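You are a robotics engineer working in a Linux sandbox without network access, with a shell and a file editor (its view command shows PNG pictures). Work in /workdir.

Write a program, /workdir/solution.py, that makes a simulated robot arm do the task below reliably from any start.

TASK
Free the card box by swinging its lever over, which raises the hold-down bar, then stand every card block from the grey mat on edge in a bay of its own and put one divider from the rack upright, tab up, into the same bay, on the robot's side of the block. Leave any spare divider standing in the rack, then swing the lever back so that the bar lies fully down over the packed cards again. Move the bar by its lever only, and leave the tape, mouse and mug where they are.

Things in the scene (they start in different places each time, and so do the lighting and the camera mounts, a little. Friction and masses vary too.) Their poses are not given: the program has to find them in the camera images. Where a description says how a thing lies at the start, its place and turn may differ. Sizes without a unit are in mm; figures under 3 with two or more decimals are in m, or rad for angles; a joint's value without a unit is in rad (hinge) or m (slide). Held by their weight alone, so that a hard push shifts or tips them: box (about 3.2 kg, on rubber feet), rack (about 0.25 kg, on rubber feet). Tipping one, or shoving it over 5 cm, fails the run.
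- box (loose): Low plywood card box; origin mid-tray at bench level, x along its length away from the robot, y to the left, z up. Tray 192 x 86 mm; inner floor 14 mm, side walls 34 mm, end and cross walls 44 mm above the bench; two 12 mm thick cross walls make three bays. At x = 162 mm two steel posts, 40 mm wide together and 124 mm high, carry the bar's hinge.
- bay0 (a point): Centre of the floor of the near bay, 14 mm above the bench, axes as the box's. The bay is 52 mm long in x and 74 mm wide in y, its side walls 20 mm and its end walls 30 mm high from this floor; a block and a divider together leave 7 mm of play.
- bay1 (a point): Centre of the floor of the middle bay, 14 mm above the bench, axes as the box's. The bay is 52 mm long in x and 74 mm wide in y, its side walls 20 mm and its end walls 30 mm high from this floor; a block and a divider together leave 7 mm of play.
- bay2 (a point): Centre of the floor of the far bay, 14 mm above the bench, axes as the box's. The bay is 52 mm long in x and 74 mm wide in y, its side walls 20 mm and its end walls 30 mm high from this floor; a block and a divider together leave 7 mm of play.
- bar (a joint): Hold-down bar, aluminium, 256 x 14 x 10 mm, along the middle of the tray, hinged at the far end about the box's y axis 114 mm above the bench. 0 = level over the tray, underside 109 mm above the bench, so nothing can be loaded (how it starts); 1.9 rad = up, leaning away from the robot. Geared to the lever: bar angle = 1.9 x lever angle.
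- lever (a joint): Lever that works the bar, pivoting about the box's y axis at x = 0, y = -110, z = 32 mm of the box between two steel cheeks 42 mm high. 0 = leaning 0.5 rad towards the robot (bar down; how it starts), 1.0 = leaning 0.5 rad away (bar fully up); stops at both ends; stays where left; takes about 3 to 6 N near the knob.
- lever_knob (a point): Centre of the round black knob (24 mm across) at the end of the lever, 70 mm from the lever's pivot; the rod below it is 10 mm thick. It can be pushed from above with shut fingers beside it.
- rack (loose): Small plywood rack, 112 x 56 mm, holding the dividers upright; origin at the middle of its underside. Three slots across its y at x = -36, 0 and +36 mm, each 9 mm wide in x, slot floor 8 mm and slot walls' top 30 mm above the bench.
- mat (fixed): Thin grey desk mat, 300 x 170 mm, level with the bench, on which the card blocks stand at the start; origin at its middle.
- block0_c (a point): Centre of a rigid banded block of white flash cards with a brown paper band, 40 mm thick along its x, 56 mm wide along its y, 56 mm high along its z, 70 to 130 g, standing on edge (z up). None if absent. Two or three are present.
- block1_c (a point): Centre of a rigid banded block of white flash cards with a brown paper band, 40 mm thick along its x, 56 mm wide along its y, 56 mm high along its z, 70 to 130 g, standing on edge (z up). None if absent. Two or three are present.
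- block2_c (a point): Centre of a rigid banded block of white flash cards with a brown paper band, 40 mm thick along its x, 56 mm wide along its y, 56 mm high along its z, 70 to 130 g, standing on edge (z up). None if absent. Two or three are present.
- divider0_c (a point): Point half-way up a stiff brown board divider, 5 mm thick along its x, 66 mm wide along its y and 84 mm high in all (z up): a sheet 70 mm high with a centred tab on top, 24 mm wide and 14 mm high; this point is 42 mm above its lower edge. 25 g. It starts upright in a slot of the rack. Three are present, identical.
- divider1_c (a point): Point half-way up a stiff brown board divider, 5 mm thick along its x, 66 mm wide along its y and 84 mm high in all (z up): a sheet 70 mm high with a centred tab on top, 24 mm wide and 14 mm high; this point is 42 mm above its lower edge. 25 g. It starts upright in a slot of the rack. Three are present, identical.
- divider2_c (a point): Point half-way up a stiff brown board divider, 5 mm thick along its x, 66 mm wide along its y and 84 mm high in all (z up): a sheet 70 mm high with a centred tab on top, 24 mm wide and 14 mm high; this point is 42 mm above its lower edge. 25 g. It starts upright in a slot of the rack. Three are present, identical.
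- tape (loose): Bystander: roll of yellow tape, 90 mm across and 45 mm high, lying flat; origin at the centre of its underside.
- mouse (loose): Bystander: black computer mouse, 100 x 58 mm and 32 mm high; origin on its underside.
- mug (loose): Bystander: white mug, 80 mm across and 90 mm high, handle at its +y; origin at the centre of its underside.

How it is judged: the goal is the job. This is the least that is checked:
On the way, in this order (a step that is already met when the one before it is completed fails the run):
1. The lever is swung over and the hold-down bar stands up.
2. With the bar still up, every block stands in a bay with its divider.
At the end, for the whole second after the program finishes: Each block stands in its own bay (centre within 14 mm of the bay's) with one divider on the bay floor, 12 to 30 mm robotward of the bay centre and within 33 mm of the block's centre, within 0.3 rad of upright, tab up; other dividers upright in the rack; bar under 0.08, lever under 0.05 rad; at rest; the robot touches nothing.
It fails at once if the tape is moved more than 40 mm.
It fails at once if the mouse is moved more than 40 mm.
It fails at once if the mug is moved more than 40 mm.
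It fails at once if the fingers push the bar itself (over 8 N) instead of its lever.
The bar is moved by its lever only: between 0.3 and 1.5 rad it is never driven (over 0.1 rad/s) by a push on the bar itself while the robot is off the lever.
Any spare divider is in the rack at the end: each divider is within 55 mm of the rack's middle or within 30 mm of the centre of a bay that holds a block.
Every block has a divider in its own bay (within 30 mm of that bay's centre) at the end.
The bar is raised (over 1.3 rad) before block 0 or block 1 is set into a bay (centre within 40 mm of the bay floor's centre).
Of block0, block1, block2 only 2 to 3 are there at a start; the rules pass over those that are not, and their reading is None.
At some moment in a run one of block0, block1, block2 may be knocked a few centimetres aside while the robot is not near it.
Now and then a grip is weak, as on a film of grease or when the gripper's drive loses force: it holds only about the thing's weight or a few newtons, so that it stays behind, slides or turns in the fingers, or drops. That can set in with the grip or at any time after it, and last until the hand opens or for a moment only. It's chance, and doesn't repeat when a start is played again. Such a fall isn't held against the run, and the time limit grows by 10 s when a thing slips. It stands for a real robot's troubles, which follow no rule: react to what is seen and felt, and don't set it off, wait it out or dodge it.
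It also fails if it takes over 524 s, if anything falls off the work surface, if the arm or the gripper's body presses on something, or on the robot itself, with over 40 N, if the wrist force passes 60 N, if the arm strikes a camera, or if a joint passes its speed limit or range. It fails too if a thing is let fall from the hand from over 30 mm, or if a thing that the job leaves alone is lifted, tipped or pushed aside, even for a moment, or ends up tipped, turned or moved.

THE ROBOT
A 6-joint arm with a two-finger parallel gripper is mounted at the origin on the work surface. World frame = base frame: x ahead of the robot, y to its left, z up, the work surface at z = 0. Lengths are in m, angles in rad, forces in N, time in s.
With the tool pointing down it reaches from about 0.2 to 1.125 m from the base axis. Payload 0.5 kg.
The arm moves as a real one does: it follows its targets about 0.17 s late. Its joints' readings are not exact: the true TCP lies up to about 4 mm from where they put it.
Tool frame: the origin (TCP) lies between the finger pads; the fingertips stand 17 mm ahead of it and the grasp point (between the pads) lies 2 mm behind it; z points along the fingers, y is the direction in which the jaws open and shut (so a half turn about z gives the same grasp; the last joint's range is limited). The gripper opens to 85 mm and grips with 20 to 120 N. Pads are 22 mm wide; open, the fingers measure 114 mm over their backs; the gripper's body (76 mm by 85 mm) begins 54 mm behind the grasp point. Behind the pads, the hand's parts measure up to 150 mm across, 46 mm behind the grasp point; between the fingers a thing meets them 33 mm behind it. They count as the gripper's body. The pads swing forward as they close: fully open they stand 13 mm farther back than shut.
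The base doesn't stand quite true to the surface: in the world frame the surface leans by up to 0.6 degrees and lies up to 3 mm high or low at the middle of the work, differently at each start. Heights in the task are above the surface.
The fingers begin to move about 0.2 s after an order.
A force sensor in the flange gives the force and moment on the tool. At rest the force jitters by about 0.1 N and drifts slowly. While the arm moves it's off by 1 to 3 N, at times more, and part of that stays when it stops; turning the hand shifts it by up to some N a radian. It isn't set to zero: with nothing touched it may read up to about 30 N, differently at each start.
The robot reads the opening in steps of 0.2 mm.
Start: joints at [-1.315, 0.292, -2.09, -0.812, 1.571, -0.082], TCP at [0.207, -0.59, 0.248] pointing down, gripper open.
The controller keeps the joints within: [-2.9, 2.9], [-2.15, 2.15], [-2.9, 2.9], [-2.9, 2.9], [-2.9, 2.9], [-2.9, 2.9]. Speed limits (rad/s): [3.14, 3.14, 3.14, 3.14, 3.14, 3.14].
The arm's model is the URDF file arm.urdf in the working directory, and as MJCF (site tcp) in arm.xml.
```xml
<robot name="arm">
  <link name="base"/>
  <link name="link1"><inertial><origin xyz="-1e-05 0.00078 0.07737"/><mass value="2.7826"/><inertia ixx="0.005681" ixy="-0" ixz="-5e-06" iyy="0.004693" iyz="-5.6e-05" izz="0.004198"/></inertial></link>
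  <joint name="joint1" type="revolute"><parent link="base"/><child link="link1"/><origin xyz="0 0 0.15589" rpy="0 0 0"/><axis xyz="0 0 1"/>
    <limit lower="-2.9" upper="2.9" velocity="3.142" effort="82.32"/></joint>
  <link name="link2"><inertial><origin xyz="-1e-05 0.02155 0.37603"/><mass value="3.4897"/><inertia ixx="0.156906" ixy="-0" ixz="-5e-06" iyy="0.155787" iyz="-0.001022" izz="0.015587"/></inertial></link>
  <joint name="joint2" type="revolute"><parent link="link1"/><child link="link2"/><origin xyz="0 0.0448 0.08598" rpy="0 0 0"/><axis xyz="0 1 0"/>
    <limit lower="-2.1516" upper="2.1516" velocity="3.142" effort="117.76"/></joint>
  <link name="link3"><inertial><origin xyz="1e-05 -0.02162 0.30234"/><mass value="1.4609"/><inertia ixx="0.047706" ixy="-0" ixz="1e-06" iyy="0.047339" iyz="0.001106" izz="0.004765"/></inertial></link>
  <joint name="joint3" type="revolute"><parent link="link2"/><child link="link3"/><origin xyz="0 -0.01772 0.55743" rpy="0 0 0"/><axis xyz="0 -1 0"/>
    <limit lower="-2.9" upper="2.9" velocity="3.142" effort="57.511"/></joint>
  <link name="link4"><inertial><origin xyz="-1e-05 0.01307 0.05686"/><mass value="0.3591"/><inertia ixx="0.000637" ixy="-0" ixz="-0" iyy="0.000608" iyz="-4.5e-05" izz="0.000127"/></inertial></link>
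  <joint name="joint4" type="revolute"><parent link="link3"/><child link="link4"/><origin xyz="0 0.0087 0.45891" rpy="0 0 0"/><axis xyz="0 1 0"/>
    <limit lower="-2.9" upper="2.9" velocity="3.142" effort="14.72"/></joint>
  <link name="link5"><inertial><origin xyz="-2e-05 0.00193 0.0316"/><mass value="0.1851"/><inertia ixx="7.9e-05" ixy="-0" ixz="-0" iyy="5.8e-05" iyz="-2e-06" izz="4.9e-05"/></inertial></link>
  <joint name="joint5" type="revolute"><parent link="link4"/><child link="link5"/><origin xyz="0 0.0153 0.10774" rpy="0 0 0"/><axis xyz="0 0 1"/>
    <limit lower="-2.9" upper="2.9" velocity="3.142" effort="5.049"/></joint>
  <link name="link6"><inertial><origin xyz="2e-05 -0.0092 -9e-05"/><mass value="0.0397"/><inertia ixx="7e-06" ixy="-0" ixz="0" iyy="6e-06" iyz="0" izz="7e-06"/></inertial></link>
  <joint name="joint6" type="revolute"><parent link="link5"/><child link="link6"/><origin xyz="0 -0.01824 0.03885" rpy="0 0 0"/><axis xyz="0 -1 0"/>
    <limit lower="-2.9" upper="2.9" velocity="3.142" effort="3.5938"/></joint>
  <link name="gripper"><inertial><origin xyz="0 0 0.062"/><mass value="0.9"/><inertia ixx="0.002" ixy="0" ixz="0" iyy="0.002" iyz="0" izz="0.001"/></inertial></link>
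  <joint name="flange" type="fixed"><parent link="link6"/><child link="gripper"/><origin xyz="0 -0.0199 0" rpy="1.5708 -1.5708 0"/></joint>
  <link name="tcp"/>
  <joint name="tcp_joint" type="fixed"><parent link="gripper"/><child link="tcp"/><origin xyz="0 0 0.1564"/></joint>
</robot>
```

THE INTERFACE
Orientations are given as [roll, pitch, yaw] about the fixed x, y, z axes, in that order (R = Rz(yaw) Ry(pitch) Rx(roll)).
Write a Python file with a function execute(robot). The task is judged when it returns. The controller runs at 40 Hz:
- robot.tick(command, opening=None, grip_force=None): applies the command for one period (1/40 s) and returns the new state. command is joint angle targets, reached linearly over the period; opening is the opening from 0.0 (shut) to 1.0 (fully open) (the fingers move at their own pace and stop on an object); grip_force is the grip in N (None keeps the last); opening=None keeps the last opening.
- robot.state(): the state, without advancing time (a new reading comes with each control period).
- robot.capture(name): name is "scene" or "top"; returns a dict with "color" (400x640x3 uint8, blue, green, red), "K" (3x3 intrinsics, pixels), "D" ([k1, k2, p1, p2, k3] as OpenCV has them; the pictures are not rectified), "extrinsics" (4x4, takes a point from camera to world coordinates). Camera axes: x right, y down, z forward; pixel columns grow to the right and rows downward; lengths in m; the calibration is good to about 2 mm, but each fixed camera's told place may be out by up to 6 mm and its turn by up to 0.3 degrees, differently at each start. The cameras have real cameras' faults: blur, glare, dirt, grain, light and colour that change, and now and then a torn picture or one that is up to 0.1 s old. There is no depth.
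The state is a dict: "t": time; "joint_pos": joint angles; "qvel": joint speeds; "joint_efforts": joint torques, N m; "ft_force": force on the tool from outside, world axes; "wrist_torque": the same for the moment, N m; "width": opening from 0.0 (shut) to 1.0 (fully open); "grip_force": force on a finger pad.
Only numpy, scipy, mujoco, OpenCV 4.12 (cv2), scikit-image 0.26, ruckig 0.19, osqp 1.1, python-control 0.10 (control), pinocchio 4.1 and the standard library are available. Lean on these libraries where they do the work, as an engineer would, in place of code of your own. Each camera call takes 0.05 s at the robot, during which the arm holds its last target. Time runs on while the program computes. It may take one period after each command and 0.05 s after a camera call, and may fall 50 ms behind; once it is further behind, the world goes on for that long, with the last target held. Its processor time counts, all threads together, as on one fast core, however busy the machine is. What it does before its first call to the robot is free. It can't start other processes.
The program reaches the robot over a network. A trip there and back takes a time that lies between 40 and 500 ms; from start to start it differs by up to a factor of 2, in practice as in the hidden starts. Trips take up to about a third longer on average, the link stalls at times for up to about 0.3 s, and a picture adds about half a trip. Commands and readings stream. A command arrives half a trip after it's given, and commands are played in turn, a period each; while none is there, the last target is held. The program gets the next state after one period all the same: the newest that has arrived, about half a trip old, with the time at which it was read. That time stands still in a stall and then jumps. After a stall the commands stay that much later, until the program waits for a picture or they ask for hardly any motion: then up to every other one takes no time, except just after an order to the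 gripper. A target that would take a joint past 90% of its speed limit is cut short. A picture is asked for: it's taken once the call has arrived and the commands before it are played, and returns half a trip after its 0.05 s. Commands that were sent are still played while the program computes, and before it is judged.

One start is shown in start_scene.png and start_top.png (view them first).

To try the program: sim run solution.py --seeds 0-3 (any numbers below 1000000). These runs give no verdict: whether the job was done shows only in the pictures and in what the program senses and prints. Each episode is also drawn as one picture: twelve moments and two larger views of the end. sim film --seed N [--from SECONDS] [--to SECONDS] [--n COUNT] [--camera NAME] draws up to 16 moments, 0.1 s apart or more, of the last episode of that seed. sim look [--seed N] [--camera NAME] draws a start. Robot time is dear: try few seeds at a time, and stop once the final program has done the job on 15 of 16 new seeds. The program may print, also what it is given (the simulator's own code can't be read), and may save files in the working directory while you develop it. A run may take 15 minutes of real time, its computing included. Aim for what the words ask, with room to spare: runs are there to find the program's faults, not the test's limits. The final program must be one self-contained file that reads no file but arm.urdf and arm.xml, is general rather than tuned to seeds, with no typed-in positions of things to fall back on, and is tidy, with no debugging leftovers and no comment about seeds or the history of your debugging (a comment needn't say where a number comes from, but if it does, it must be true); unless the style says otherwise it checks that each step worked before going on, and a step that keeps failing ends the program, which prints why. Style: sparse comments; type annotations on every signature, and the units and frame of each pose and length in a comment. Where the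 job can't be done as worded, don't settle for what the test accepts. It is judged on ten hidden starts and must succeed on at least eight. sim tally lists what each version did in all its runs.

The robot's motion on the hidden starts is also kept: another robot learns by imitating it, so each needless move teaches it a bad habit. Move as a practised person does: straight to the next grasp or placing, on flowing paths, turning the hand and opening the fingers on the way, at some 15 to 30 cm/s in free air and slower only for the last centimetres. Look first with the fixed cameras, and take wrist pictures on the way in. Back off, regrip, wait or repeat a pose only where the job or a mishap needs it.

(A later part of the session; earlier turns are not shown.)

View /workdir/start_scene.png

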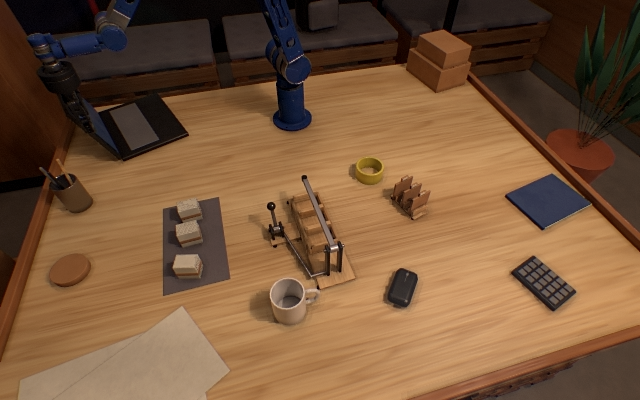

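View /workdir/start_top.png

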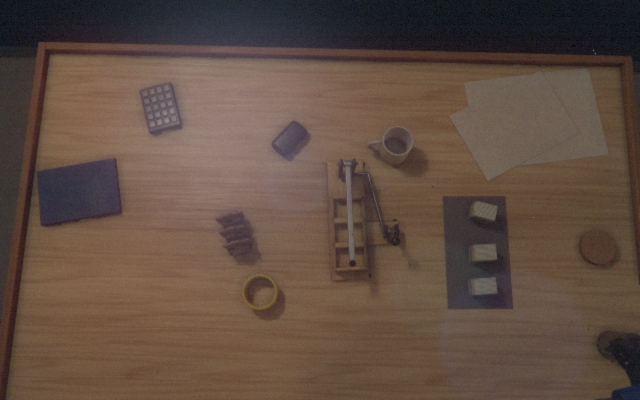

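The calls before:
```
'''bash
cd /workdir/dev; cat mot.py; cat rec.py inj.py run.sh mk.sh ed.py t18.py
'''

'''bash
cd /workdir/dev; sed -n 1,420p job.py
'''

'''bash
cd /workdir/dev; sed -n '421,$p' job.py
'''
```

```text


# ---------------------------------------------------------------- the arm
# A hand pose has its origin at the TCP, x along the jaws' travel and z back along the fingers.

RATE = 40  # Hz
FAST = 0.28  # m/s
ACCELERATION = 0.9  # m/s^2
TURN_SCALE = 0.2  # m of path that count as much as 1 rad
STROKE = 85 * MM
GRIP = 20.0  # N
TOOL_IN_HAND = np.array([[0.0, -1, 0], [-1, 0, 0], [0, 0, -1]])


class Failure(Exception):
    """A step that cannot be done."""


@dataclass
class Way:
    """A waypoint: hand pose in the bench frame, speed towards it in m/s, radius in m of its rounded corner."""
    hand: Array
    speed: float = FAST
    blend: float = 40 * MM
    gap: float | None = None  # m; ordered of the fingers on setting off towards it


@dataclass
class Reading:
    time: float  # s
    hand: Array  # pose, bench frame
    wrench: Array  # N and N m at the flange, world axes
    gap: float  # m
    grip: float  # N


def trajectory(start: Array, ways: Sequence[Way]) -> list[tuple[Array, int]]:
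    """One hand pose per period along the rounded path, with the index of the waypoint ahead."""
    base = Rotation.from_matrix(start[:3, :3])
    nodes = np.array([[*h[:3, 3], *(Rotation.from_matrix(h[:3, :3]) * base.inv()).as_rotvec() * TURN_SCALE]
                      for h in (start, *(way.hand for way in ways))])
    legs = np.diff(nodes, axis=0)
    lengths = np.linalg.norm(legs, axis=1) + 1e-9
    chunks, owners, here = [nodes[:1]], [0], nodes[0]
    for i, way in enumerate(ways):
        last = i == len(ways) - 1
        left = np.linalg.norm(nodes[i + 1] - here)
        before = 0.0 if last else min(way.blend, left if i == 0 else min(left, lengths[i] / 2))
        after = 0.0 if last else min(way.blend, lengths[i + 1] / (1 if i == len(ways) - 2 else 2))
        entry = nodes[i + 1] - legs[i] / lengths[i] * before
        leave = entry if last else nodes[i + 1] + legs[i + 1] / lengths[i + 1] * after
        count = int(np.linalg.norm(entry - here) / (0.5 * MM)) + 3
        t = np.linspace(0, 1, 2 * int((before + after) / MM) + 3)[1:, None]
        chunks += [np.linspace(here, entry, count)[1:], (1 - t) ** 2 * entry + 2 * t * (1 - t) * nodes[i + 1] + t * t * leave]
        owners += [i] * (count - 1 + len(t) // 2) + [i + (not last)] * (len(t) // 2)
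        here = leave
    points = np.vstack(chunks)
    keep = np.r_[True, np.linalg.norm(np.diff(points, axis=0), axis=1) > 1e-7]
    points, owner = points[keep], np.array(owners)[keep]
    if len(points) < 3:
        return [(ways[-1].hand, len(ways) - 1)]
    step = np.linalg.norm(np.diff(points, axis=0), axis=1)
    bend = np.linalg.norm(np.diff(np.diff(points, axis=0) / step[:, None], axis=0), axis=1) / np.maximum(step[1:], 0.5 * MM)
    limit = np.r_[0, np.minimum(np.array([way.speed for way in ways])[owner[1:-1]] ** 2, ACCELERATION / (bend + 1e-6)), 0]
    room = 2 * ACCELERATION * np.r_[0, np.cumsum(step)]
    speed = np.sqrt(np.maximum(0, np.minimum(np.minimum.accumulate(limit - room) + room,
                                             np.minimum.accumulate((limit + room)[::-1])[::-1] - room)))
    times = np.r_[0, np.cumsum(2 * step / (speed[1:] + speed[:-1] + 1e-6))]
    ticks = np.arange(-3, times[-1] * RATE + 5) / RATE
    samples = np.stack([np.convolve(np.interp(ticks, times, column), np.ones(5) / 5, "valid") for column in points.T], 1)
    poses = np.tile(np.eye(4), (len(samples), 1, 1))
    poses[:, :3, :3] = (Rotation.from_rotvec(samples[:, 3:] / TURN_SCALE) * base).as_matrix()
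    poses[:, :3, 3] = samples[:, :3]
    return list(zip(poses, owner[np.minimum(np.searchsorted(times, ticks[2:-2]), len(owner) - 1)]))


class Arm:
    """Streams hand poses given in the bench frame and keeps the readings that come back."""

    def __init__(self, robot: Any) -> None:
        self.robot = robot
        self.model = mujoco.MjModel.from_xml_path("arm.xml")
        self.data = mujoco.MjData(self.model)
        self.joints = np.array(robot.state()["joint_pos"], float)
        self.bench = np.eye(4)  # pose of the bench frame as the joints' readings have it
        self.gap = STROKE  # m, as last ordered
        self.log: list[Reading] = []

    @property
    def hand(self) -> Array:
        """The pose last ordered."""
        return self.forward(self.joints)

    def forward(self, joints: Array) -> Array:
        self.data.qpos[:] = joints
        mujoco.mj_kinematics(self.model, self.data)
        world = np.eye(4)
        world[:3, :3] = self.data.site_xmat[0].reshape(3, 3) @ TOOL_IN_HAND.T
        world[:3, 3] = self.data.site_xpos[0]
        return np.linalg.solve(self.bench, world)

    def inverse(self, hand: Array, joints: Array) -> Array | None:
        """The joint angles next to `joints` that give the pose; None if there are none within the limits."""
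        jacobian = np.zeros((6, 6))
        for _ in range(30):
            now = self.forward(joints)
            error = np.r_[hand[:3, 3] - now[:3, 3], cv2.Rodrigues(hand[:3, :3] @ now[:3, :3].T)[0].ravel()]
            if np.abs(error).max() < 2e-5:
                return joints if (np.abs(joints) < self.model.jnt_range[:, 1] - 0.04).all() else None
            mujoco.mj_comPos(self.model, self.data)
            mujoco.mj_jacSite(self.model, self.data, jacobian[:3], jacobian[3:], 0)
            step = np.linalg.solve(jacobian.T @ jacobian + 1e-5 * np.eye(6), jacobian.T @ error)
            joints = joints + step / max(1.0, np.abs(step).max() / 0.4)
        return None

    def tick(self) -> None:
        state = self.robot.tick(self.joints, opening=self.gap / STROKE, grip_force=GRIP)
        if not self.log or state["t"] > self.log[-1].time:
            wrench = np.r_[state["ft_force"], state["wrist_torque"]]
            self.log.append(Reading(state["t"], self.forward(state["joint_pos"]), wrench,
                                    state["width"] * STROKE, state["grip_force"]))

    def hold(self, seconds: float, until: Callable[[], bool] | None = None) -> bool:
        for _ in range(round(seconds * RATE)):
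            self.tick()
            if until and until():
                return True
        return False

    def move(self, ways: Sequence[Way], until: Callable[[], bool] | None = None) -> bool:
        """Follow the waypoints; returns True if `until` cut the move short."""
        for hand, index in trajectory(self.hand, ways):
            joints = self.inverse(hand, self.joints)
            if joints is None or np.abs(joints - self.joints).max() > 2.8 / RATE:
                raise Failure(f"the hand cannot be brought to {np.round(hand[:3, 3], 3)} m")
            step, self.joints = joints - self.joints, joints
            if ways[index].gap is not None:
                self.gap = ways[index].gap
            self.tick()
            if until and until():
                while np.abs(step).max() > 0.002:
                    step *= 0.75
                    self.joints = self.joints + step
                    self.tick()
                return True
        return False

    def arrived(self) -> bool:
        return distance(self.log[-1].hand, self.hand) < 0.5 * MM

    def feeler(self) -> Callable[[], Array]:
        """A function that gives the change from now on of the force (N) and moment (N m) on the hand, world axes."""
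        zero = np.mean([r.wrench for r in self.log[-4:]], 0)
        return lambda: np.mean([r.wrench for r in self.log[-2:]], 0) - zero

    def follow(self, hands: Sequence[Array]) -> Array | None:
        """The joint angles after going straight through the poses; None if a limit is met on the way."""
        joints = self.joints
        for start, end in zip([self.hand, *hands], hands):
            step = np.r_[(end - start)[:3, 3], cv2.Rodrigues(end[:3, :3] @ start[:3, :3].T)[0].ravel()]
            for share in np.linspace(0.2, 1, 5):
                joints = self.inverse(nudged(start, share * step), joints)
                if joints is None:
                    return None
        return joints


import pickle as _p, hashlib as _h
class _Rec:
    def __init__(s,r): s.r=r; s.T=[]; s.C=[]; s.marks=[]
    def state(s): return s.r.state()
    def tick(s,c,opening=None,grip_force=None):
        st=s.r.tick(c,opening=opening,grip_force=grip_force); s.T.append((np.array(c),opening,st)); return st
    def capture(s,n):
        c=s.r.capture(n); s.C.append((len(s.T),n,c)); return c
_exec=execute
DBG={}
def execute(robot):
    global REC
    REC=r=_Rec(robot)
    np.set_printoptions(precision=1,suppress=True,linewidth=200)
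    try: _exec(r)
    finally:
        h=_h.md5(np.array([c for _,n,c in r.C if n=='top'][0]['extrinsics']).tobytes()).hexdigest()[:6]
        print('id',h); _summary()
        _p.dump((r.T,r.C,DBG),open(f'dev/data/r_{h}.pkl','wb'))
def log(*a): print(round(REC.r.state()['t'],1),*a)
def snap(j,name):
    DBG.update(W=j.arm.bench,B=j.box,cams=[v.frame for v in j.first.values()])
    DBG.setdefault('looks',[]).append(dict(i=len(REC.C)-1,names=[name],hand=j.arm.hand,gap=j.arm.log[-1].gap,lever=j.lever,rack=j.rack,by=j.bystanders and [(p.frame,p.half) for p in j.bystanders],things=[(t.name,t.frame,t.bay) for t in j.blocks+j.dividers]))
def note(**k): DBG['looks'][-1].update(k)
def _summary():
    T=REC.T; g=np.array([x[2]['grip_force'] for x in T]); w=np.array([x[2]['width']*85 for x in T]); op=np.array([x[1] for x in T]); t=np.array([x[2]['t'] for x in T])
    F=np.array([x[2]['ft_force'] for x in T]); out=[]; k=40
    while k<len(T):
        d=np.linalg.norm(F[k]-np.median(F[max(0,k-120):k],0))
        if d>8:
            m=np.linalg.norm(F[k:k+50]-np.median(F[max(0,k-120):k],0),axis=1).max(); out.append(f'{t[k]:.0f}s:{m:.0f}'); k+=50
        k+=1
    print('forces',*out)
    for k in np.where((g[1:]<8)&(g[:-1]>=8)&(op[1:]==0))[0]:
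        s=k
        while s>0 and op[s]==0: s-=1
        e=k+1
        while e<len(T)-1 and g[e]<8 and op[e]==0: e+=1
        print('WEAKLOG at',round(t[k],1),'after order',round(t[k]-t[s],2),'grip',g[k+1:k+12:3].round(1),'for',round(t[e]-t[k],2),'gap',w[e].round(1))
def keep(j,thing,mishap,views):
    DBG.setdefault('finds',[]).append(dict(i=len(REC.C)-2,k=(j.blocks+j.dividers).index(thing),frame=mishap.frame,vel=mishap.velocity,look=len(DBG['looks'])-1,card=j.card_grey))

import hashlib as _hh
_tick=Arm.tick; _init=Job.__init__; _carry=Job.carry; _chk=Job.check_held
ST={'n':0}
def _i(s,r):
    _init(s,r); ST['job']=s
    ST['spec']=list(SPEC[_hh.md5(np.array(REC.C[1][2]['extrinsics']).tobytes()).hexdigest()[:6]])
def _c(s,thing,plan,lowest):
    ST['armed']=None
    if ST['spec'] and ST['spec'][0][0]==thing.name:
        sp=ST['spec'].pop(0)
        if sp[1]=='drop': ST['armed']=(s.arm.hand,sp[2])
        if sp[1]=='shift': plan.rest=pose(s.box[:3,:3]@np.array(sp[2])*MM)@plan.rest; log('INJECT shift',sp[2])
    return _carry(s,thing,plan,lowest)
def _t(s):
    a=ST.get('armed')
    if a and distance(s.hand,a[0])>a[1]*MM: ST['armed']=None; ST['n']=8; ST['g']=s.log[-1].gap+.006; log('INJECT drop')
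    if ST['n']>0:
        ST['n']-=1; g=s.gap; s.gap=ST['g']; _tick(s); s.gap=g
    else: _tick(s)
Job.__init__=_i; Job.carry=_c; Arm.tick=_t
#!/bin/sh
# usage: run.sh seeds 'SPEC'
cd /workdir/dev; sh mk.sh; (cat p.py; echo "SPEC=$2"; cat inj.py) > x.py; cd ..; sim run dev/x.py --seeds $1 | sed 's/array//g'
cd /workdir/dev; cat vis.py mot.py job.py rec.py > p.py
class F:
    def __init__(s,n): s.n=n; s.s=open(n).read()
    def sub(s,a,b):
        assert a in s.s,a
        s.s=s.s.replace(a,b); return s
    def between(s,a,b,new):
        i=s.s.index(a); j=s.s.index(b,i) if b else len(s.s); s.s=s.s[:i]+new+s.s[j:]; return s
    def save(s): open(s.n,'w').write(s.s)
from pl import *
from p import *
ims=[]
for h in sys.argv[1:]:
  T,C,D=pickle.load(open(f'dev/data/r_{h}.pkl','rb'))
  for L in D['looks']:
    if 'found' in L:
        for k in (0,1):
            c=C[L['i']-1+k][2]; v=View(c,D['cams'][k])
            ims.append(crop(c,v,[(BLOCK+BAND if L['thing']=='block' else DIVIDER,L['found'])],L['found'][:3,3],39,6))
sheet(ims[:16],4)
```

```text


# ---------------------------------------------------------------- the job
# Poses from here on are in the bench frame: the world frame, tilted and lifted so that the bench is z = 0.

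FLOOR, SIDE_TOP, WALL_TOP = 14 * MM, 34 * MM, 44 * MM  # heights in the box above the bench
BLOCK_AHEAD = 6 * MM  # of the bay's centre, when a block stands against the far wall
DIVIDER_BEHIND = 25 * MM  # from its block's centre
CREEP = 0.008  # m/s where the way may be blocked: the arm goes on for about a second after a touch
LEVER_GAP = 60 * MM
FLANGE = 156.4 * MM  # behind the TCP
MAX_TILT = 0.95  # rad, of the hand
HALF_TURN = pose(yaw=np.pi)
CAMERAS = ("scene", "top")
TRIES = 6


class Dropped(Exception):
    """The thing is no longer where it was taken to be: it left this pose at this velocity (m/s)."""

    def __init__(self, frame: Array, velocity: Array = np.zeros(3)) -> None:
        self.frame, self.velocity = frame, velocity


@dataclass(eq=False)
class Thing:
    name: str  # "block" or "divider"
    frame: Array
    bay: int | None = None  # once it is stowed
    tries: int = 0

    @property
    def is_block(self) -> bool:
        return self.name == "block"

    @property
    def solid(self) -> list[Part]:
        return BLOCK if self.is_block else DIVIDER

    @property
    def looks(self) -> list[Part]:
        return BLOCK + BAND if self.is_block else DIVIDER

    @property
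    def half(self) -> Array:
        """Half sizes in m along its own axes."""
        return np.array([20, 28, 28] if self.is_block else [2.5, 33, 42]) * MM


@dataclass
class Plan:
    pick: Array  # hand pose
    held: Array  # the thing's pose in the hand frame
    rest: Array  # the thing's pose when put down
    width: float  # m, of the thing between the pads
    gap: float  # m, on the way in
    across: bool  # gripped across its thickness, which centres it along the bays
    on_bench: bool  # the fingertips have to go down to the bench


class Job:
    def __init__(self, robot: Any) -> None:
        self.robot = robot
        self.arm = Arm(robot)
        self.lever = 0.0  # rad
        self.exit: list[Way] = []  # the way out of where the hand last worked
        self.wall_offset = 0.0  # m along the box, of the far walls as felt from where they are seen
        if not any(self.survey() for _ in range(3)):
            raise Failure("the box, the mat, the rack and the blocks cannot all be made out")

    # ---- looking

    def survey(self) -> bool:
        views = [View(self.robot.capture(name)) for name in CAMERAS]
        yaws = np.arange(-0.8, 0.81, 0.035)
        box = locate(views, box_parts(0), search(views, BOX_LINES, yaws, 3))
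        mat = locate(views, MAT, search(views, MAT_LINES, yaws, 2))
        self.arm.bench, (self.box, mat_frame) = align(
            views, [(box_parts(0), [f.frame for f in box]), (MAT, [f.frame for f in mat])])
        self.first = dict(zip(CAMERAS, views))
        self.before = views[0]  # the last scene view in which the hand held nothing
        fixtures = placed(box_parts(0), self.box)
        free = ~(area(self.box, (-135, 215), (-60, 60)) | area(self.box, (-50, 170), (-150, 0))
                 | area(mat_frame, (-165, 165), (-100, 100)))
        rack = find_rack(views, free, fixtures)
        self.rack = rack.frame
        self.bystanders = find_bystanders(views, free & ~area(self.rack, (-90, 90), (-70, 70)))
        blocks = find_blocks(views, area(mat_frame, (-150, 150), (-70, 70)), fixtures, 4)
        self.blocks = [Thing("block", f.frame) for f in blocks[:3] if f.score > 0.48 * blocks[0].score]
        self.dividers = [Thing("divider", self.rack @ slot_pose(slot)) for slot in range(3)]
        self.card_grey = [np.median(greyness(view, surface(view, BLOCK, blocks[0].frame, ()))) for view in views]
        log('survey',[round(f.quality,2) for f in box+mat+[rack]],[round(f.score/blocks[0].score,2) for f in blocks])  # DEV
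        return min(f.quality for f in box + mat) > 0.22 and rack.quality > 0.17 and len(self.blocks) >= 2

    def look(self, name: str = "scene") -> View:
        view = View(self.robot.capture(name), self.first[name].frame)
        self.arm.tick()
        snap(self,name)  # DEV
        return view

    def surroundings(self, without: Thing | None = None, gantry: bool = True) -> list[Part]:
        parts = placed(box_parts(self.lever) if gantry else TRAY + lever_parts(self.lever), self.box)
        for thing in self.blocks + self.dividers:
            if thing is not without:
                parts += placed(thing.solid, thing.frame)
        return parts + placed(RACK, self.rack) + self.bystanders

    def hand_in_view(self) -> list[Part]:
        return placed(hand_parts(self.arm.log[-1].gap), self.arm.hand)

    def blockers(self, without: Thing | None = None) -> list[Part]:
        return self.surroundings(without) + self.hand_in_view()

    def calibrate_hand(self) -> None:
        """Find the hand in both cameras and take out the offset between them and the joints' readings."""
        self.arm.hold(0.55)
        for _ in range(3):
            views = [self.look(name).since(self.first[name]) for name in CAMERAS[::-1]]
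            hand = self.arm.hand
            seen = fit(views, hand_parts(self.arm.gap), hand, (4 * MM, 4 * MM, 3 * MM, 0, 0, 0), draws=3000)
            log('hand',round(seen.quality,2),(seen.frame-hand)[:3,3]*1e3)  # DEV
            if seen.quality > 0.35:
                self.arm.bench = self.arm.bench @ pose((hand - seen.frame)[:3, 3] * [1, 1, 0.7])
                return
        raise Failure("the hand cannot be made out")

    def read_lever(self, view: View, before: View, was: float) -> None:
        """Read the lever's angle off the bar, which stood at lever angle `was` in the view `before`."""
        view, hand = view.since(before), self.hand_in_view()
        spread, best, most = (MM / 2, MM / 2, MM / 2, 0.004, 0.08, 0.004), was, 3.0
        for lever in np.linspace(self.lever, was, 11):
            seen = fit([view], BAR, self.box @ bar_pose(lever), spread, hand, axes=self.box[:3, :3])
            if seen.score > most:
                along = self.box[:3, :3].T @ seen.frame[:3, 0]
                best, most = float(np.clip(np.arctan2(-along[2], along[0]) / 1.9, 0, 1)), 1.5 * seen.score
            if lever == self.lever and seen.quality > 0.3:
                break
        log('lever',round(best,3),round(most/1.5,1),round(seen.quality,2))  # DEV
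        self.lever = best

    def track_blocks(self, view: View) -> Thing | None:
        """Follow blocks that were knocked aside; returns one that cannot be found in this view, if any."""
        for block in self.blocks:
            if block.bay is not None or settled(block.frame, block.half) is None:
                continue
            blockers = self.blockers(block)
            seen = fit([view], BLOCK, block.frame, flat(2 * MM, 0.04), blockers)
            log('track',round(seen.quality,2),round(seen.seen),round(distance(seen.frame,block.frame)*1e3,1))  # DEV
            if seen.seen < 8:
                continue
            if seen.quality < 0.42 or distance(seen.frame, block.frame) > 3 * MM:
                allowed = area(pose(block.frame[:3, 3]), (-150, 150), (-150, 150))
                found = [f for f in find_blocks([view], allowed, blockers, 5, tipped=True) if self.fits_in(block, f.frame)]
                seen = max([seen, *found], key=lambda f: f.score)
                log(' refound',round(seen.quality,2),round(seen.seen),round(distance(seen.frame,block.frame)*1e3,1))  # DEV
                if distance(seen.frame, block.frame) < 3 * MM and seen.quality > 0.28:
                    continue
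                if seen.quality < 0.42 or seen.seen < 14:
                    return block
                block.frame = seen.frame
        return None

    def fits_in(self, thing: Thing, frame: Array, slack: float = 5 * MM) -> bool:
        """Whether the thing could be at this pose without sinking over `slack` m into the bench or another thing."""
        points = apply(frame, skin(thing.solid))
        others = self.surroundings(thing)[:-len(self.bystanders)]
        return min(points[:, 2].min(), clearance(points, others)) > -slack

    def find(self, thing: Thing, mishap: Dropped) -> None:
        """Draw the arm back and look for a thing in both cameras."""
        arm = self.arm
        azimuth = np.clip(np.arctan2(arm.hand[1, 3], arm.hand[0, 3]), -0.6, 0.6)
        self.exit = self.exit or [Way(shifted(arm.hand, z=25), 0.1)]
        arm.move(self.route(self.nearest(pose((0.26 * np.cos(azimuth), 0.26 * np.sin(azimuth), 0.24), azimuth))))
        views = [self.look(name) for name in CAMERAS]
        keep(self,thing,mishap,views)  # DEV
        thing.frame = self.relocate(thing, mishap, views)
        note(found=thing.frame,thing=thing.name)  # DEV
        thing.bay = self.stowed_in(thing)
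        self.before = views[0]

    def likeness(self, thing: Thing, views: Sequence[View], seen: Fit, blockers: Sequence[Part]) -> float:
        """The evidence of a fit's edges, scaled down by the share of its faces that do not look the part."""
        right = []
        for view, card in zip(views, self.card_grey):
            pixels = surface(view, thing.solid, seen.frame, blockers)
            right.append((greyness(view, pixels) > 0.35 * card) == thing.is_block)
            if view.change is not None and len(pixels):
                right[-1] &= np.linalg.norm(view.sample(pixels, view.change), axis=1) > 0.1
        share = np.concatenate(right).sum() / max(10, sum(map(len, right)))
        return max(seen.score, 0.0) * math.sqrt(max(seen.quality, 0.0)) * share ** 2 * self.fits_in(thing, seen.frame)

    def relocate(self, thing: Thing, mishap: Dropped, views: Sequence[View]) -> Array:
        """The thing's pose: lying somewhere near, caught on what it fell onto, or where it was."""
        new = [view.since(self.first[name]) for name, view in zip(CAMERAS, views)]
        blockers = self.blockers(thing)
        near = area(pose(mishap.frame[:3, 3]), (-300, 300), (-300, 300))
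        if thing.is_block:
            shapes = [({56: rectangle(20, 28)}, [pose((0, 0, 28 * MM))], np.pi),
                      ({40: rectangle(28, 28)}, [pose((0, 0, 20 * MM), pitch=np.pi / 2)], np.pi / 2)]
        else:
            lying = pose((7 * MM, 0, 2.5 * MM), pitch=np.pi / 2)
            shapes = [({4: rectangle(34, 34)}, [pose(yaw=k * np.pi / 2) @ lying for k in range(4)], np.pi / 2)]
        guesses = [place @ way for lines, ways, turn in shapes
                   for place in search(new, lines, np.arange(0, turn, 0.1), 14, near) for way in ways]
        fits = [fit(new, thing.solid, g, flat(4 * MM, 0.08), blockers, 300) for g in guesses if self.fits_in(thing, g, 12 * MM)]
        loose = (3 * MM,) * 3 + (0.08,) * 3
        fits += [fit(new, thing.solid, frame, loose, blockers, 400)
                 for frame in falls(thing.solid, mishap.frame, mishap.velocity, self.surroundings(thing), 90)]
        fits = sorted(fits, key=lambda f: -self.likeness(thing, new, f, blockers))[:5]
        sheet = pose((0, 0, -7 * MM))
        turns = [sheet @ pose(roll=k * np.pi / 2) @ np.linalg.inv(sheet) for k in range(1 if thing.is_block else 4)]
        fits += [fit(new, thing.solid, f.frame @ turn, loose, blockers, 2500) for f in fits for turn in turns]
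        stayed = fit(views, thing.solid, thing.frame, (2 * MM,) * 3 + (0.04,) * 3, blockers)
        ranked = [(self.likeness(thing, new, f, blockers), f) for f in fits] + [(self.likeness(thing, views, stayed, blockers), stayed)]
        value, best = max(ranked, key=lambda entry: entry[0])
        log('find',thing.name,[round(float(v),1) for v,f in ranked],round(best.quality,2),round(best.seen),local(self.box,best.frame[:3,3])*1e3,(best.frame[2,:3]*100).round())  # DEV
        if value < 1.0:
            raise Failure(f"the {thing.name} cannot be found again")
        level = settled(best.frame, thing.half)
        frame = best.frame if level is None else fit(views, thing.solid, level, flat(1.5 * MM, 0.03), blockers).frame
        return self.band_level(frame, views[0], blockers) if thing.is_block else frame

    @staticmethod
    def band_level(block: Array, view: View, blockers: Sequence[Part]) -> Array:
        """Of the four poses of a block that have the same shape, the one that puts its band where brown is seen."""
        def band_grey(frame: Array) -> float:
            points = apply(frame, [[x, y, -5.5 * MM] for x in (-20 * MM, 20 * MM) for y in np.linspace(-24, 24, 9) * MM])
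            points = points[~hidden(points, view.eye, [*blockers, *placed(BLOCK, frame)])]
            return float(greyness(view, view.project(points)).mean()) if len(points) else np.inf

        upright_first = sorted((block @ pose(roll=k * np.pi / 2) for k in range(4)), key=tilt)
        return min(upright_first, key=band_grey)

    def stowed_in(self, thing: Thing) -> int | None:
        """The bay, if the thing stands in one as the job asks."""
        frame = np.linalg.solve(self.box, thing.frame)
        x, y, z = frame[:3, 3]
        bay = int(np.abs(np.array(BAY_X) - x).argmin())
        x -= BAY_X[bay]
        if abs(frame[0, 0]) < 0.96 or abs(y) > 14 * MM or abs(z - FLOOR - thing.half[2]) > 5 * MM:
            return None
        if thing.is_block:
            return bay if abs(x) < 11 * MM else None
        has_block = any(block.bay == bay for block in self.blocks)
        return bay if has_block and tilt(frame) < 0.28 and -28 * MM < x < -12 * MM else None

    # ---- moving

    def nearest(self, hand: Array) -> Array:
        """The pose or its half turn, whichever the wrist gets to with the lesser turn."""
        for option in sorted((hand, hand @ HALF_TURN), key=lambda h: angle(h, self.arm.hand)):
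            if self.arm.follow([option]) is not None:
                return option.copy()
        raise Failure(f"{np.round(hand[:3, 3], 3)} m is out of reach")

    def route(self, goal: Array, gap: float | None = None, load: Thing | None = None, hang: float = 20 * MM) -> list[Way]:
        """Out of the last place and over all that stands between to `goal`, with `hang` m below the TCP."""
        ways, self.exit = self.exit, []
        start = ways[-1].hand if ways else self.arm.hand
        stops = [start, goal]
        a, b = local(self.box, start[:3, 3]), local(self.box, goal[:3, 3])
        across = np.linspace(a, b, 40)
        if ((across[:, 0] > 90 * MM) & (abs(across[:, 1]) < 70 * MM))[4:-4].any() and max(a[0], b[0]) > 110 * MM:
            stops[1:1] = [pose(self.box[:3, 0] * min(0.0, 40 * MM - p[0])) @ hand for p, hand in ((a, start), (b, goal))]
        line = np.vstack([np.linspace(p[:2, 3], q[:2, 3], 40) for p, q in zip(stops, stops[1:])])
        level = 56 * MM
        for part in self.surroundings(load, gantry=False):
            low, high = corners([part]).min(0), corners([part]).max(0)
            if np.linalg.norm(line - np.clip(line, low[:2], high[:2]), axis=1).min() < 48 * MM:
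                level = max(level, high[2])
        level += hang + 18 * MM
        over = [raised(hand, max(0.0, level - hand[2, 3])) for hand in stops
                if level > hand[2, 3] + 2 * MM or not (hand is start or hand is goal)]
        return ways + [Way(hand, gap=gap) for hand in (*over, goal)]

    def above_knob(self) -> Array:
        return self.nearest(self.box @ pose(knob_point(self.lever) * [1, 1, 0] + [0, 0, 165 * MM]))

    def swing(self, target: float) -> None:
        """From above the knob, push it over with the inside of one finger."""
        arm, sign = self.arm, np.sign(target - 0.5)
        facing = np.eye(4) if angle(self.box, arm.hand) < np.pi / 2 else HALF_TURN

        def pushing(lever: float, ahead: float = 0.0, up: float = 0.0) -> Array:
            """The hand at the knob, with offsets in mm. It leans at first: pushed level, the rubber pad would jam."""
            done = 0.5 + sign * (lever - 0.5)
            lean = pose(knob_point(lever), pitch=-sign * 0.4 * max(0.0, 1 - done / 0.7))
            return shifted(self.box @ lean, sign * (LEVER_GAP / MM / 2 - 12 + ahead), 0, 5 * done - 5 + up) @ facing

        arc = np.linspace(self.lever, target, 9)
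        felt = arm.feeler()
        ways = [Way(pushing(arc[0], -7, 35), 0.2), Way(pushing(arc[0], -7, -1), 0.1, 4 * MM), Way(pushing(arc[0]), 0.04),
                *(Way(pushing(lever), 0.07) for lever in arc[1:-1]), Way(pushing(target, -2), 0.05),
                Way(pushing(target, 1 if sign > 0 else 4), 0.015)]
        arm.move(ways, lambda: np.linalg.norm(felt()[:3]) > 25)
        arm.hold(0.3)
        self.lever = target
        back = pose(-sign * 9 * MM * self.box[:3, 0]) @ arm.hand
        self.exit = [Way(raised(back, 3 * MM), 0.06, 4 * MM), Way(raised(back, 35 * MM), 0.15)]

    # ---- choosing a grasp

    def plan(self, thing: Thing, targets: Sequence[Array], to_bay: bool) -> Plan | None:
        """The least tilted grasp that is free both where the thing is and at one of the target poses."""
        hand, options = self.arm.hand, []
        level = settled(thing.frame, thing.half) is not None
        rolls = (0, 1, 2, 3) if thing.is_block else (0,)
        for target, across, lean in itertools.product(targets, (True, False), np.arange(-8, 8) * np.pi / 8):
            turn = pose(yaw=0.0 if across else np.pi / 2, roll=lean)
            # A divider held by its edges is only known well enough for its bay if it was lying flat.
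            if tilt(target @ turn) > MAX_TILT or (to_bay and not (across or thing.is_block or level)):
                continue
            width = 2 * thing.half[0 if across else 1]
            heights = (18, 8, 0) if thing.is_block else (32,) if across else (18, 0, -25)
            for (rank, height), roll, flip, swap in itertools.product(enumerate(heights), rolls, *[(np.eye(4), HALF_TURN)] * 2):
                frame = thing.frame @ pose(roll=roll * np.pi / 2) @ flip
                pick = shifted(shifted(frame, z=height) @ turn @ swap, z=8 - pad_setback(width) / MM)
                if tilt(pick) > MAX_TILT:
                    continue
                tips = apply(pick, corners(hand_parts(width)[4:]))[:, 2].min()
                on_bench = tips < 4 * MM
                if on_bench and (thing.is_block or not level):
                    continue
                pick = raised(pick, 0.7 * MM - tips if on_bench else 0.0)
                rest = target @ np.linalg.solve(frame, thing.frame)
                held = np.linalg.solve(pick, thing.frame)
                place = rest @ np.linalg.inv(held)
                cost = (tilt(pick) + tilt(place) + 0.4 * (not across) + 2.0 * (roll > 0) + 0.2 * rank
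                        + 0.1 * angle(hand, pick) + 0.3 * angle(pick, place))
                gaps = (12, 7) if not across else (18, 10) if thing.is_block else (23, 12)
                options += [(cost + 0.3 * i, Plan(pick, held, rest, width, width + gap * MM, across, on_bench))
                            for i, gap in enumerate(gaps)]
        others = self.surroundings(thing)
        for _, plan in sorted(options, key=lambda option: option[0]):
            place = plan.rest @ np.linalg.inv(plan.held)
            if not to_bay:
                lift = max(0.0, 3 * MM - apply(place, corners(hand_parts(plan.width)))[:, 2].min())
                plan.rest, place = raised(plan.rest, lift), raised(place, lift)
                if lift > 20 * MM:
                    continue
            points = skin(hand_parts(plan.gap))
            if (all(clearance(apply(shifted(plan.pick, z=back), points), others) > 2 * MM for back in (0, 15, 30))
                    and clearance(apply(place, skin(hand_parts(plan.width + 10 * MM))), others) > 1.5 * MM
                    and self.arm.follow([plan.pick, place]) is not None):
                return plan
        return None

    def free_places(self, thing: Thing) -> list[Array]:
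        """Poses on the nearest roomy patch of the bench, from which the thing is easy to pick up."""
        others = self.surroundings(thing)
        spots = sorted((pose((x, y, 0)) for x in np.arange(0.32, 0.68, 0.03) for y in np.arange(-0.42, 0.43, 0.03)),
                       key=lambda spot: distance(spot, thing.frame))
        for spot in spots:
            if distance(spot, thing.frame) > 50 * MM and clearance(apply(spot, [[0, 0, 0.01], [0, 0, 0.09]]), others) > 95 * MM:
                lying = [spot @ pose((0, 0, thing.half[0]), yaw, np.pi / 2) for yaw in (0.0, np.pi)]
                return lying + [spot @ pose((0, 0, thing.half[2]))] * thing.is_block
        return []

    def choose(self, thing: Thing, target: Array) -> tuple[Plan, bool]:
        """A plan, and whether it takes the thing to its bay rather than out into the open first."""
        plan = self.plan(thing, [target], True)
        to_bay = plan is not None
        plan = plan or self.plan(thing, self.free_places(thing), False)
        if plan is None:
            raise Failure(f"the fingers have no room to take the {thing.name} where it lies")
        if not (to_bay and plan.across and tilt(plan.pick)<.1 and plan.gap-plan.width>.015): log('PLAN',to_bay,plan.across,plan.on_bench,round(tilt(plan.pick),2),round(tilt(plan.rest@np.linalg.inv(plan.held)),2),round(plan.gap,3),np.linalg.inv(plan.held)[:3,3]*1e3)  # DEV
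        return plan, to_bay

    # ---- picking and placing

    def grip(self, thing: Thing, plan: Plan) -> None:
        arm = self.arm
        before = shifted(plan.pick, z=32)
        if distance(arm.hand, plan.pick) < 3 * MM:
            ways, self.exit = [], []
        elif not self.exit and np.linalg.norm(local(plan.pick, arm.hand[:3, 3])[:2]) < 10 * MM:
            ways = [Way(before, 0.2, 10 * MM, plan.gap)]
        else:
            ways = [*self.route(shifted(plan.pick, z=55), plan.gap), Way(before, 0.2, 10 * MM)]
        if plan.on_bench:
            arm.move([*ways, Way(raised(plan.pick, 3 * MM), 0.05)])
            arm.hold(1.0, arm.arrived)
            felt = arm.feeler()
            arm.move([Way(raised(plan.pick, -11 * MM), 0.003)], lambda: felt()[2] > 2.5)
            swing = (pad_setback(plan.gap) - pad_setback(plan.width)) * plan.pick[2, 2]
            log('  bench',(arm.log[-1].hand-plan.pick)[:3,3]*1e3,round(swing*1e3,1))  # DEV
            arm.move([Way(raised(plan.pick, (arm.log[-1].hand - plan.pick)[2, 3] + swing + 0.7 * MM), 0.02)])
            arm.hold(1.0, arm.arrived)
        else:
            arm.move([*ways, Way(plan.pick, 0.06)])
            arm.hold(0.1)
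        if arm.log[-1].gap < plan.width + 3 * MM:
            arm.hold(1.2, lambda: arm.log[-1].gap > plan.width + 3 * MM)
        arm.gap = 0.0
        arm.hold(1.6, lambda: arm.log[-1].gap < plan.width + 1.5 * MM and arm.log[-1].grip > GRIP / 2)
        log('grip',thing.name,round(arm.log[-1].gap*1e3,1),round(arm.log[-1].grip))  # DEV
        if abs(arm.log[-1].gap - plan.width) > 3.5 * MM:
            self.release(arm.hand, plan.gap)
            raise Dropped(thing.frame)
        self.exit = [Way(raised(arm.hand, 6 * MM), 0.025, 2 * MM), Way(raised(arm.hand, 26 * MM), 0.1, 10 * MM)]

    def release(self, hand: Array, gap: float) -> None:
        self.arm.move([Way(hand, 0.03)])
        self.arm.gap = gap
        self.arm.hold(0.3)
        self.exit = [Way(shifted(hand, z=5), 0.03, 2 * MM), Way(shifted(hand, z=26), 0.12, 10 * MM)]

    def empty(self, plan: Plan) -> bool:
        return self.arm.log[-1].gap < plan.width - 3.5 * MM

    def loss(self, plan: Plan) -> Dropped:
        """Where the thing left the fingers, from the last readings that still had it."""
        log_ = self.arm.log
        last = max(i for i in range(len(log_)) if log_[i].gap > plan.width - 2 * MM)
        a, b = log_[last - 3], log_[last]
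        log('LOST',local(plan.pick,b.hand[:3,3])*1e3,local(self.box,b.hand[:3,3])*1e3)  # DEV
        return Dropped(shifted(b.hand, z=-12) @ plan.held, (b.hand - a.hand)[:3, 3] / (b.time - a.time))

    def carry(self, thing: Thing, plan: Plan, lowest: float) -> bool:
```

```text
        """Bring the thing over its place, its lower edge at least `lowest` m up; False if it is still where it was."""
        arm, eye, start = self.arm, self.before.eye, self.arm.hand
        under = plan.rest[2, 3] - corners(placed(thing.solid, plan.rest))[:, 2].min()
        above = raised(plan.rest, lowest + under - plan.rest[2, 3])
        bar = placed(BAR, self.box @ bar_pose(self.lever))
        while above[2, 3] - under < 0.135 and hidden(apply(above, skin(thing.solid)), eye, bar).mean() > 0.03:
            above = raised(above, 10 * MM)
        goal = above @ np.linalg.inv(plan.held)
        body = apply(plan.held, corners(thing.solid))
        hang = np.linalg.norm(body, axis=1).max() if tilt(start) + tilt(goal) > 0.3 else -body[:, 2].min()
        ways = [*self.route(raised(goal, 10 * MM), None, thing, hang), Way(goal, 0.05)]

        def weak() -> bool:
            return distance(arm.hand, start) < 12 * MM and arm.log[-1].grip < 0.4 * GRIP

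        if not arm.move(ways, lambda: weak() or self.empty(plan)):
            return True
        if not self.empty(plan):
            log('WEAK',distance(arm.hand, start))  # DEV
            self.release(start, plan.gap)
            return False
        mishap = self.loss(plan)
        if distance(mishap.frame, thing.frame) > 25 * MM or tilt(plan.pick) > 0.1:
            raise mishap
        self.exit = [Way(raised(arm.hand, 0.0), gap=plan.gap)]
        return False

    def check_held(self, thing: Thing, plan: Plan) -> View:
        """Look at the thing in the hand, where it may have slid or turned between the pads."""
        self.arm.hold(0.4)
        seen = self.look()
        if self.empty(plan):
            raise self.loss(plan)
        view, hand, blockers = seen.since(self.before), self.arm.log[-1].hand, self.blockers(thing)
        pivot = pose((0, 0, -8 * MM))
        parts = placed(thing.looks, np.linalg.solve(pivot, plan.held))
        firm = fit([view], parts, hand @ pivot, (0, 1.5 * MM, 1.5 * MM, 0.01, 0, 0), blockers, axes=hand[:3, :3])
        slid = max((fit([view], parts, hand @ shifted(pivot, z=down) @ pose(roll=roll), (0, 3 * MM, 4 * MM, 0.1, 0, 0),
                        blockers, axes=hand[:3, :3]) for down in (-2, -10) for roll in (-0.5, -0.25, 0, 0.25, 0.5)),
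                   key=lambda f: f.score)
        for f in (firm,slid): d=np.linalg.solve(hand@pivot,f.frame); log('  held',thing.name,round(f.score,1),round(f.seen),d[:3,3]*1e3,round(d[2,1],3))  # DEV
        note(thing=thing.name,held=plan.held)  # DEV
        has_slid = slid.score > 1.3 * firm.score + 1.5
        if has_slid or plan.across:
            change = np.linalg.solve(hand @ pivot, (slid if has_slid else firm).frame)
            change[2, 3] = min(change[2, 3], 0.0)
            plan.held = pivot @ change @ np.linalg.solve(pivot, plan.held)
        thing.frame = hand @ plan.held
        return seen

    def track_rack(self, view: View, taken: Thing) -> None:
        """Follow the rack, which drawing out a divider can shift a little."""
        inside = [d for d in self.dividers if d is not taken and d.bay is None]
        parts = RACK + [part for d in inside for part in placed(DIVIDER, np.linalg.solve(self.rack, d.frame))]
        seen = fit([view], parts, self.rack, flat(2 * MM, 0.02), self.hand_in_view())
        log('  rack',round(seen.quality,2),local(self.rack,seen.frame[:3,3])*1e3)  # DEV
        if seen.quality > 0.3:
            for divider in inside:
                divider.frame = seen.frame @ np.linalg.solve(self.rack, divider.frame)
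            self.rack = seen.frame

    def block_setback(self, view: View, bay: int) -> float:
        """By how many mm a knock has left the bay's block short of the far wall; all of its play if it is not seen."""
        block = next(b for b in self.blocks if b.bay == bay)
        blockers = self.blockers(block)
        seen = max((fit([view], BLOCK, self.box @ pose((BAY_X[bay] + x * MM, 0, FLOOR + 28 * MM)), flat(4 * MM, 0.08), blockers)
                    for x in (-4, 5)), key=lambda f: f.score)
        face = local(self.box, corners(placed(BLOCK, seen.frame)))[:, 0].min() - BAY_X[bay]
        log('  block',round(seen.quality,2),round(seen.seen),round(face*1e3,1),local(self.box,seen.frame[:3,3])*1e3)  # DEV
        return float(np.clip((BLOCK_AHEAD - 20 * MM - face) / MM, 0, 12)) if seen.quality > 0.3 else 12.0

    def way_in(self, thing: Thing, plan: Plan, view: View, bay: int) -> list[tuple[float, float, float]]:
        """Steps into the bay: mm along the box and up from the thing's place, and speed in m/s."""
        if thing.is_block:
            proven = plan.across and tilt(plan.held) < 0.05 and any(block.bay is not None for block in self.blocks)
            return [(-6, 45, 0.2), (-6, 33, 0.06), (-6, 25, 0.04 if proven else 0.005), (-1, 7, 0.04), (2, 4, 0.015), (2, 2, 0.01)]
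        down = [(0, 32, 0.03), (0, 23, 0.025 if plan.across else CREEP), (0, 12, CREEP), (0, 3, 0.025), (0, 0, 0.01)]
        setback = self.block_setback(view, bay)
        if setback < 2.5 and plan.across:
            return [(-4, 68, 0.2), (-4, 52, 0.05), (0, 40, 0.04), *down]
        # The divider goes down behind the block and pushes it home.
        entry = -min(setback + 4, 13)
        return [(entry, 60, 0.06), (entry, 50, CREEP), (entry, 37, 0.04), (1, 37, 0.015), (0, 34, 0.015), *down]

    def lower(self, plan: Plan, steps: Sequence[tuple[float, float, float]]) -> Array:
        """Take the held thing through the steps, unless it meets something; returns the wrench felt."""
        arm, felt, first = self.arm, self.arm.feeler(), len(self.arm.log)
        place = plan.rest @ np.linalg.inv(plan.held)
        ways = [Way(raised(pose(x * MM * self.box[:3, 0]) @ place, z * MM), speed, 3 * MM) for x, z, speed in steps]

        def stopped() -> bool:
            return felt()[2] > 6 or self.empty(plan)

        def has_slid() -> bool:
            return arm.log[-1].grip > 0.7 * GRIP and any(r.grip < 0.4 * GRIP for r in arm.log[first:])

        if arm.move(ways, lambda: stopped() or has_slid()) and not stopped():
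            log('SLID')  # DEV
            arm.move([replace(w, speed=0.004) for w in ways if w.hand[2, 3] < arm.hand[2, 3]] or ways[-1:], stopped)
        arm.hold(1.0, lambda: stopped() or abs((arm.log[-1].hand - arm.hand)[2, 3]) < 0.6 * MM)
        if self.empty(plan):
            raise self.loss(plan)
        log('  lower',felt()[:3],local(self.box,(arm.log[-1].hand@plan.held)[:3,3])*1e3-local(self.box,plan.rest[:3,3])*1e3)  # DEV
        return felt()

    def sidestep(self, thing: Thing, wrench: Array, height: float) -> Array:
        """The shift in m that gets the thing off what it met with its lower edge `height` m above the bench."""
        force, moment = wrench[:3] @ self.box[:3, :3], wrench[3:] @ self.box[:3, :3]
        flange = local(self.box, apply(self.arm.log[-1].hand, [0, 0, FLANGE]))
        centre = local(self.box, thing.frame[:3, 3])
        touch = flange[:2] + ((height - flange[2]) * force[:2] + [-moment[1], moment[0]]) / max(force[2], 1.0) - centre[:2]
        if height < (SIDE_TOP + WALL_TOP) / 2:
            return -np.sign(touch[1]) * 3 * MM * self.box[:3, 1]
        if thing.is_block:
            return -np.sign(touch[0]) * 4 * MM * self.box[:3, 0]
        return (2 if height < WALL_TOP + 12 * MM else -2) * MM * self.box[:3, 0]

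    def insert(self, thing: Thing, plan: Plan, bay: int) -> None:
        """From over the bay, set the thing into it."""
        arm, aim, over = self.arm, plan.rest, self.arm.hand
        for _ in range(4):
            view = self.check_held(thing, plan)
            if not thing.is_block:
                self.track_rack(view, thing)
            wrench = self.lower(plan, self.way_in(thing, plan, view, bay))
            hand = arm.log[-1].hand
            thing.frame = hand @ plan.held
            early = thing.frame[2, 3] - plan.rest[2, 3]
            if early < 15 * MM:
                break
            plan.rest = pose(self.sidestep(thing, wrench, FLOOR + early)) @ plan.rest
            log('BLOCKED',round(early*1e3,1),local(aim,plan.rest[:3,3])*1e3,wrench)  # DEV
            arm.move([Way(raised(hand, 8 * MM), 0.04, 4 * MM), Way(over, 0.12)])
        else:
            raise Failure(f"the {thing.name} does not go into its bay")
        if thing.is_block and plan.across and early < 5 * MM:
            self.wall_offset = float((thing.frame - aim)[:3, 3] @ self.box[:3, 0])
        self.release(hand, plan.width + 14 * MM)
        thing.frame, thing.bay = aim, bay
        if early > 6 * MM or not plan.across:
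            raise Dropped(aim)

    def stow(self, thing: Thing, bay: int) -> None:
        """One go at standing a thing in a bay."""
        thing.tries += 1
        if thing.tries > TRIES:
            raise Failure(f"a {thing.name} is still not in its bay after {TRIES} tries")
        x = BAY_X[bay] + BLOCK_AHEAD + (0.0 if thing.is_block else self.wall_offset - DIVIDER_BEHIND)
        try:
            plan, to_bay = self.choose(thing, self.box @ pose((x, 0, FLOOR + thing.half[2])))
            self.grip(thing, plan)
            if not self.carry(thing, plan, 85 * MM if to_bay else 25 * MM):
                return
            if to_bay:
                self.insert(thing, plan, bay)
            else:
                self.lower(plan, [(0, 12, 0.06), (0, 3, CREEP)])
                self.release(self.arm.log[-1].hand, plan.gap)
                raise Dropped(plan.rest)
        except Dropped as mishap:
            self.find(thing, mishap)

    # ---- the steps of the job

    def view_from(self, thing: Thing) -> View:
        """Go over a thing, ready to take it from above, and look at the bench from there."""
        facing = thing.frame if abs(thing.frame[2, 0]) < 0.5 else self.box
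        hand = self.nearest(pose(raised(thing.frame, thing.half[2] + 70 * MM)[:3, 3], heading(facing)))
        self.arm.move(self.route(hand, 2 * thing.half[0] + 20 * MM))
        self.before = self.look()
        return self.before

    def next_block(self) -> Thing:
        return min((b for b in self.blocks if b.bay is None), key=lambda b: (-b.tries, distance(b.frame, self.arm.hand)))

    def open_box(self) -> View:
        """Raise the bar; returns the view from over the first block that confirms it."""
        for attempt in range(3):
            before, was = self.before, self.lever
            self.arm.move(self.route(self.above_knob(), LEVER_GAP))
            if attempt == 0:
                self.calibrate_hand()
            self.swing(1.0)
            view = self.view_from(self.next_block())
            self.read_lever(view, before, was)
            if self.lever > 0.9:
                return view
        raise Failure("the bar does not come up")

    def pack_blocks(self, view: View | None) -> None:
        """Fill the bays from the far end, which leaves the fingers room."""
        while any(block.bay is None for block in self.blocks):
            block = self.next_block()
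            stayed_behind = self.exit and distance(self.arm.hand, block.frame) > 40 * MM
            if view is None and (block.tries == 0 or stayed_behind):
                view = self.view_from(block)
            missing, view = view and self.track_blocks(view), None
            if missing:
                missing.tries += 1
                self.find(missing, Dropped(missing.frame))
                continue
            taken = [other.bay for other in self.blocks]
            self.stow(block, max(bay for bay in range(len(self.blocks)) if bay not in taken))

    def pack_dividers(self) -> None:
        while waiting := [b for b in self.blocks if b.bay not in [d.bay for d in self.dividers]]:
            block = max(waiting, key=lambda b: b.bay)
            divider = max((d for d in self.dividers if d.bay is None), key=lambda d: (d.tries, d.frame[0, 3]))
            if not any(d.tries for d in self.dividers):
                self.view_from(divider)
            self.stow(divider, block.bay)

    def out_of_place(self, view: View, sure: Sequence[Thing]) -> Thing | None:
        for thing in self.blocks + self.dividers:
            seen = fit([view], thing.solid, thing.frame, (3 * MM, 4 * MM, MM, 0.01, 0.04, 0.04), self.blockers(thing))
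            log('inspect',thing.name,thing.bay,round(seen.quality,2),round(seen.seen),local(self.box,seen.frame[:3,3])*1e3)  # DEV
            if thing not in sure and seen.seen > 4 and seen.quality < 0.15:
                return thing
        return None

    def close_box(self, before: View) -> None:
        for _ in range(3):
            was = self.lever
            self.swing(0.0)
            self.arm.move(self.route(self.above_knob()))
            view = self.look()
            self.read_lever(view, before, was)
            if self.lever < 0.03:
                return
            self.arm.move(self.route(self.above_knob()))
            before = view
        raise Failure("the bar does not come fully down")

    def run(self) -> None:
        self.pack_blocks(self.open_box())
        sure: list[Thing] = []
        while True:
            self.pack_dividers()
            self.arm.move(self.route(self.above_knob(), LEVER_GAP))
            view = self.look()
            thing = self.out_of_place(view, sure)
            if thing is None:
                break
            sure.append(thing)
            self.find(thing, Dropped(thing.frame))
            self.pack_blocks(None)
        self.close_box(view)
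        if any(d.bay is None and (distance(d.frame, self.rack) > 70 * MM or tilt(d.frame) > 0.3) for d in self.dividers):
            raise Failure("a spare divider no longer stands in the rack")


def execute(robot: Any) -> None:
    try:
        Job(robot).run()
    except Failure as failure:
        print(f"Stopped: {failure}")
```

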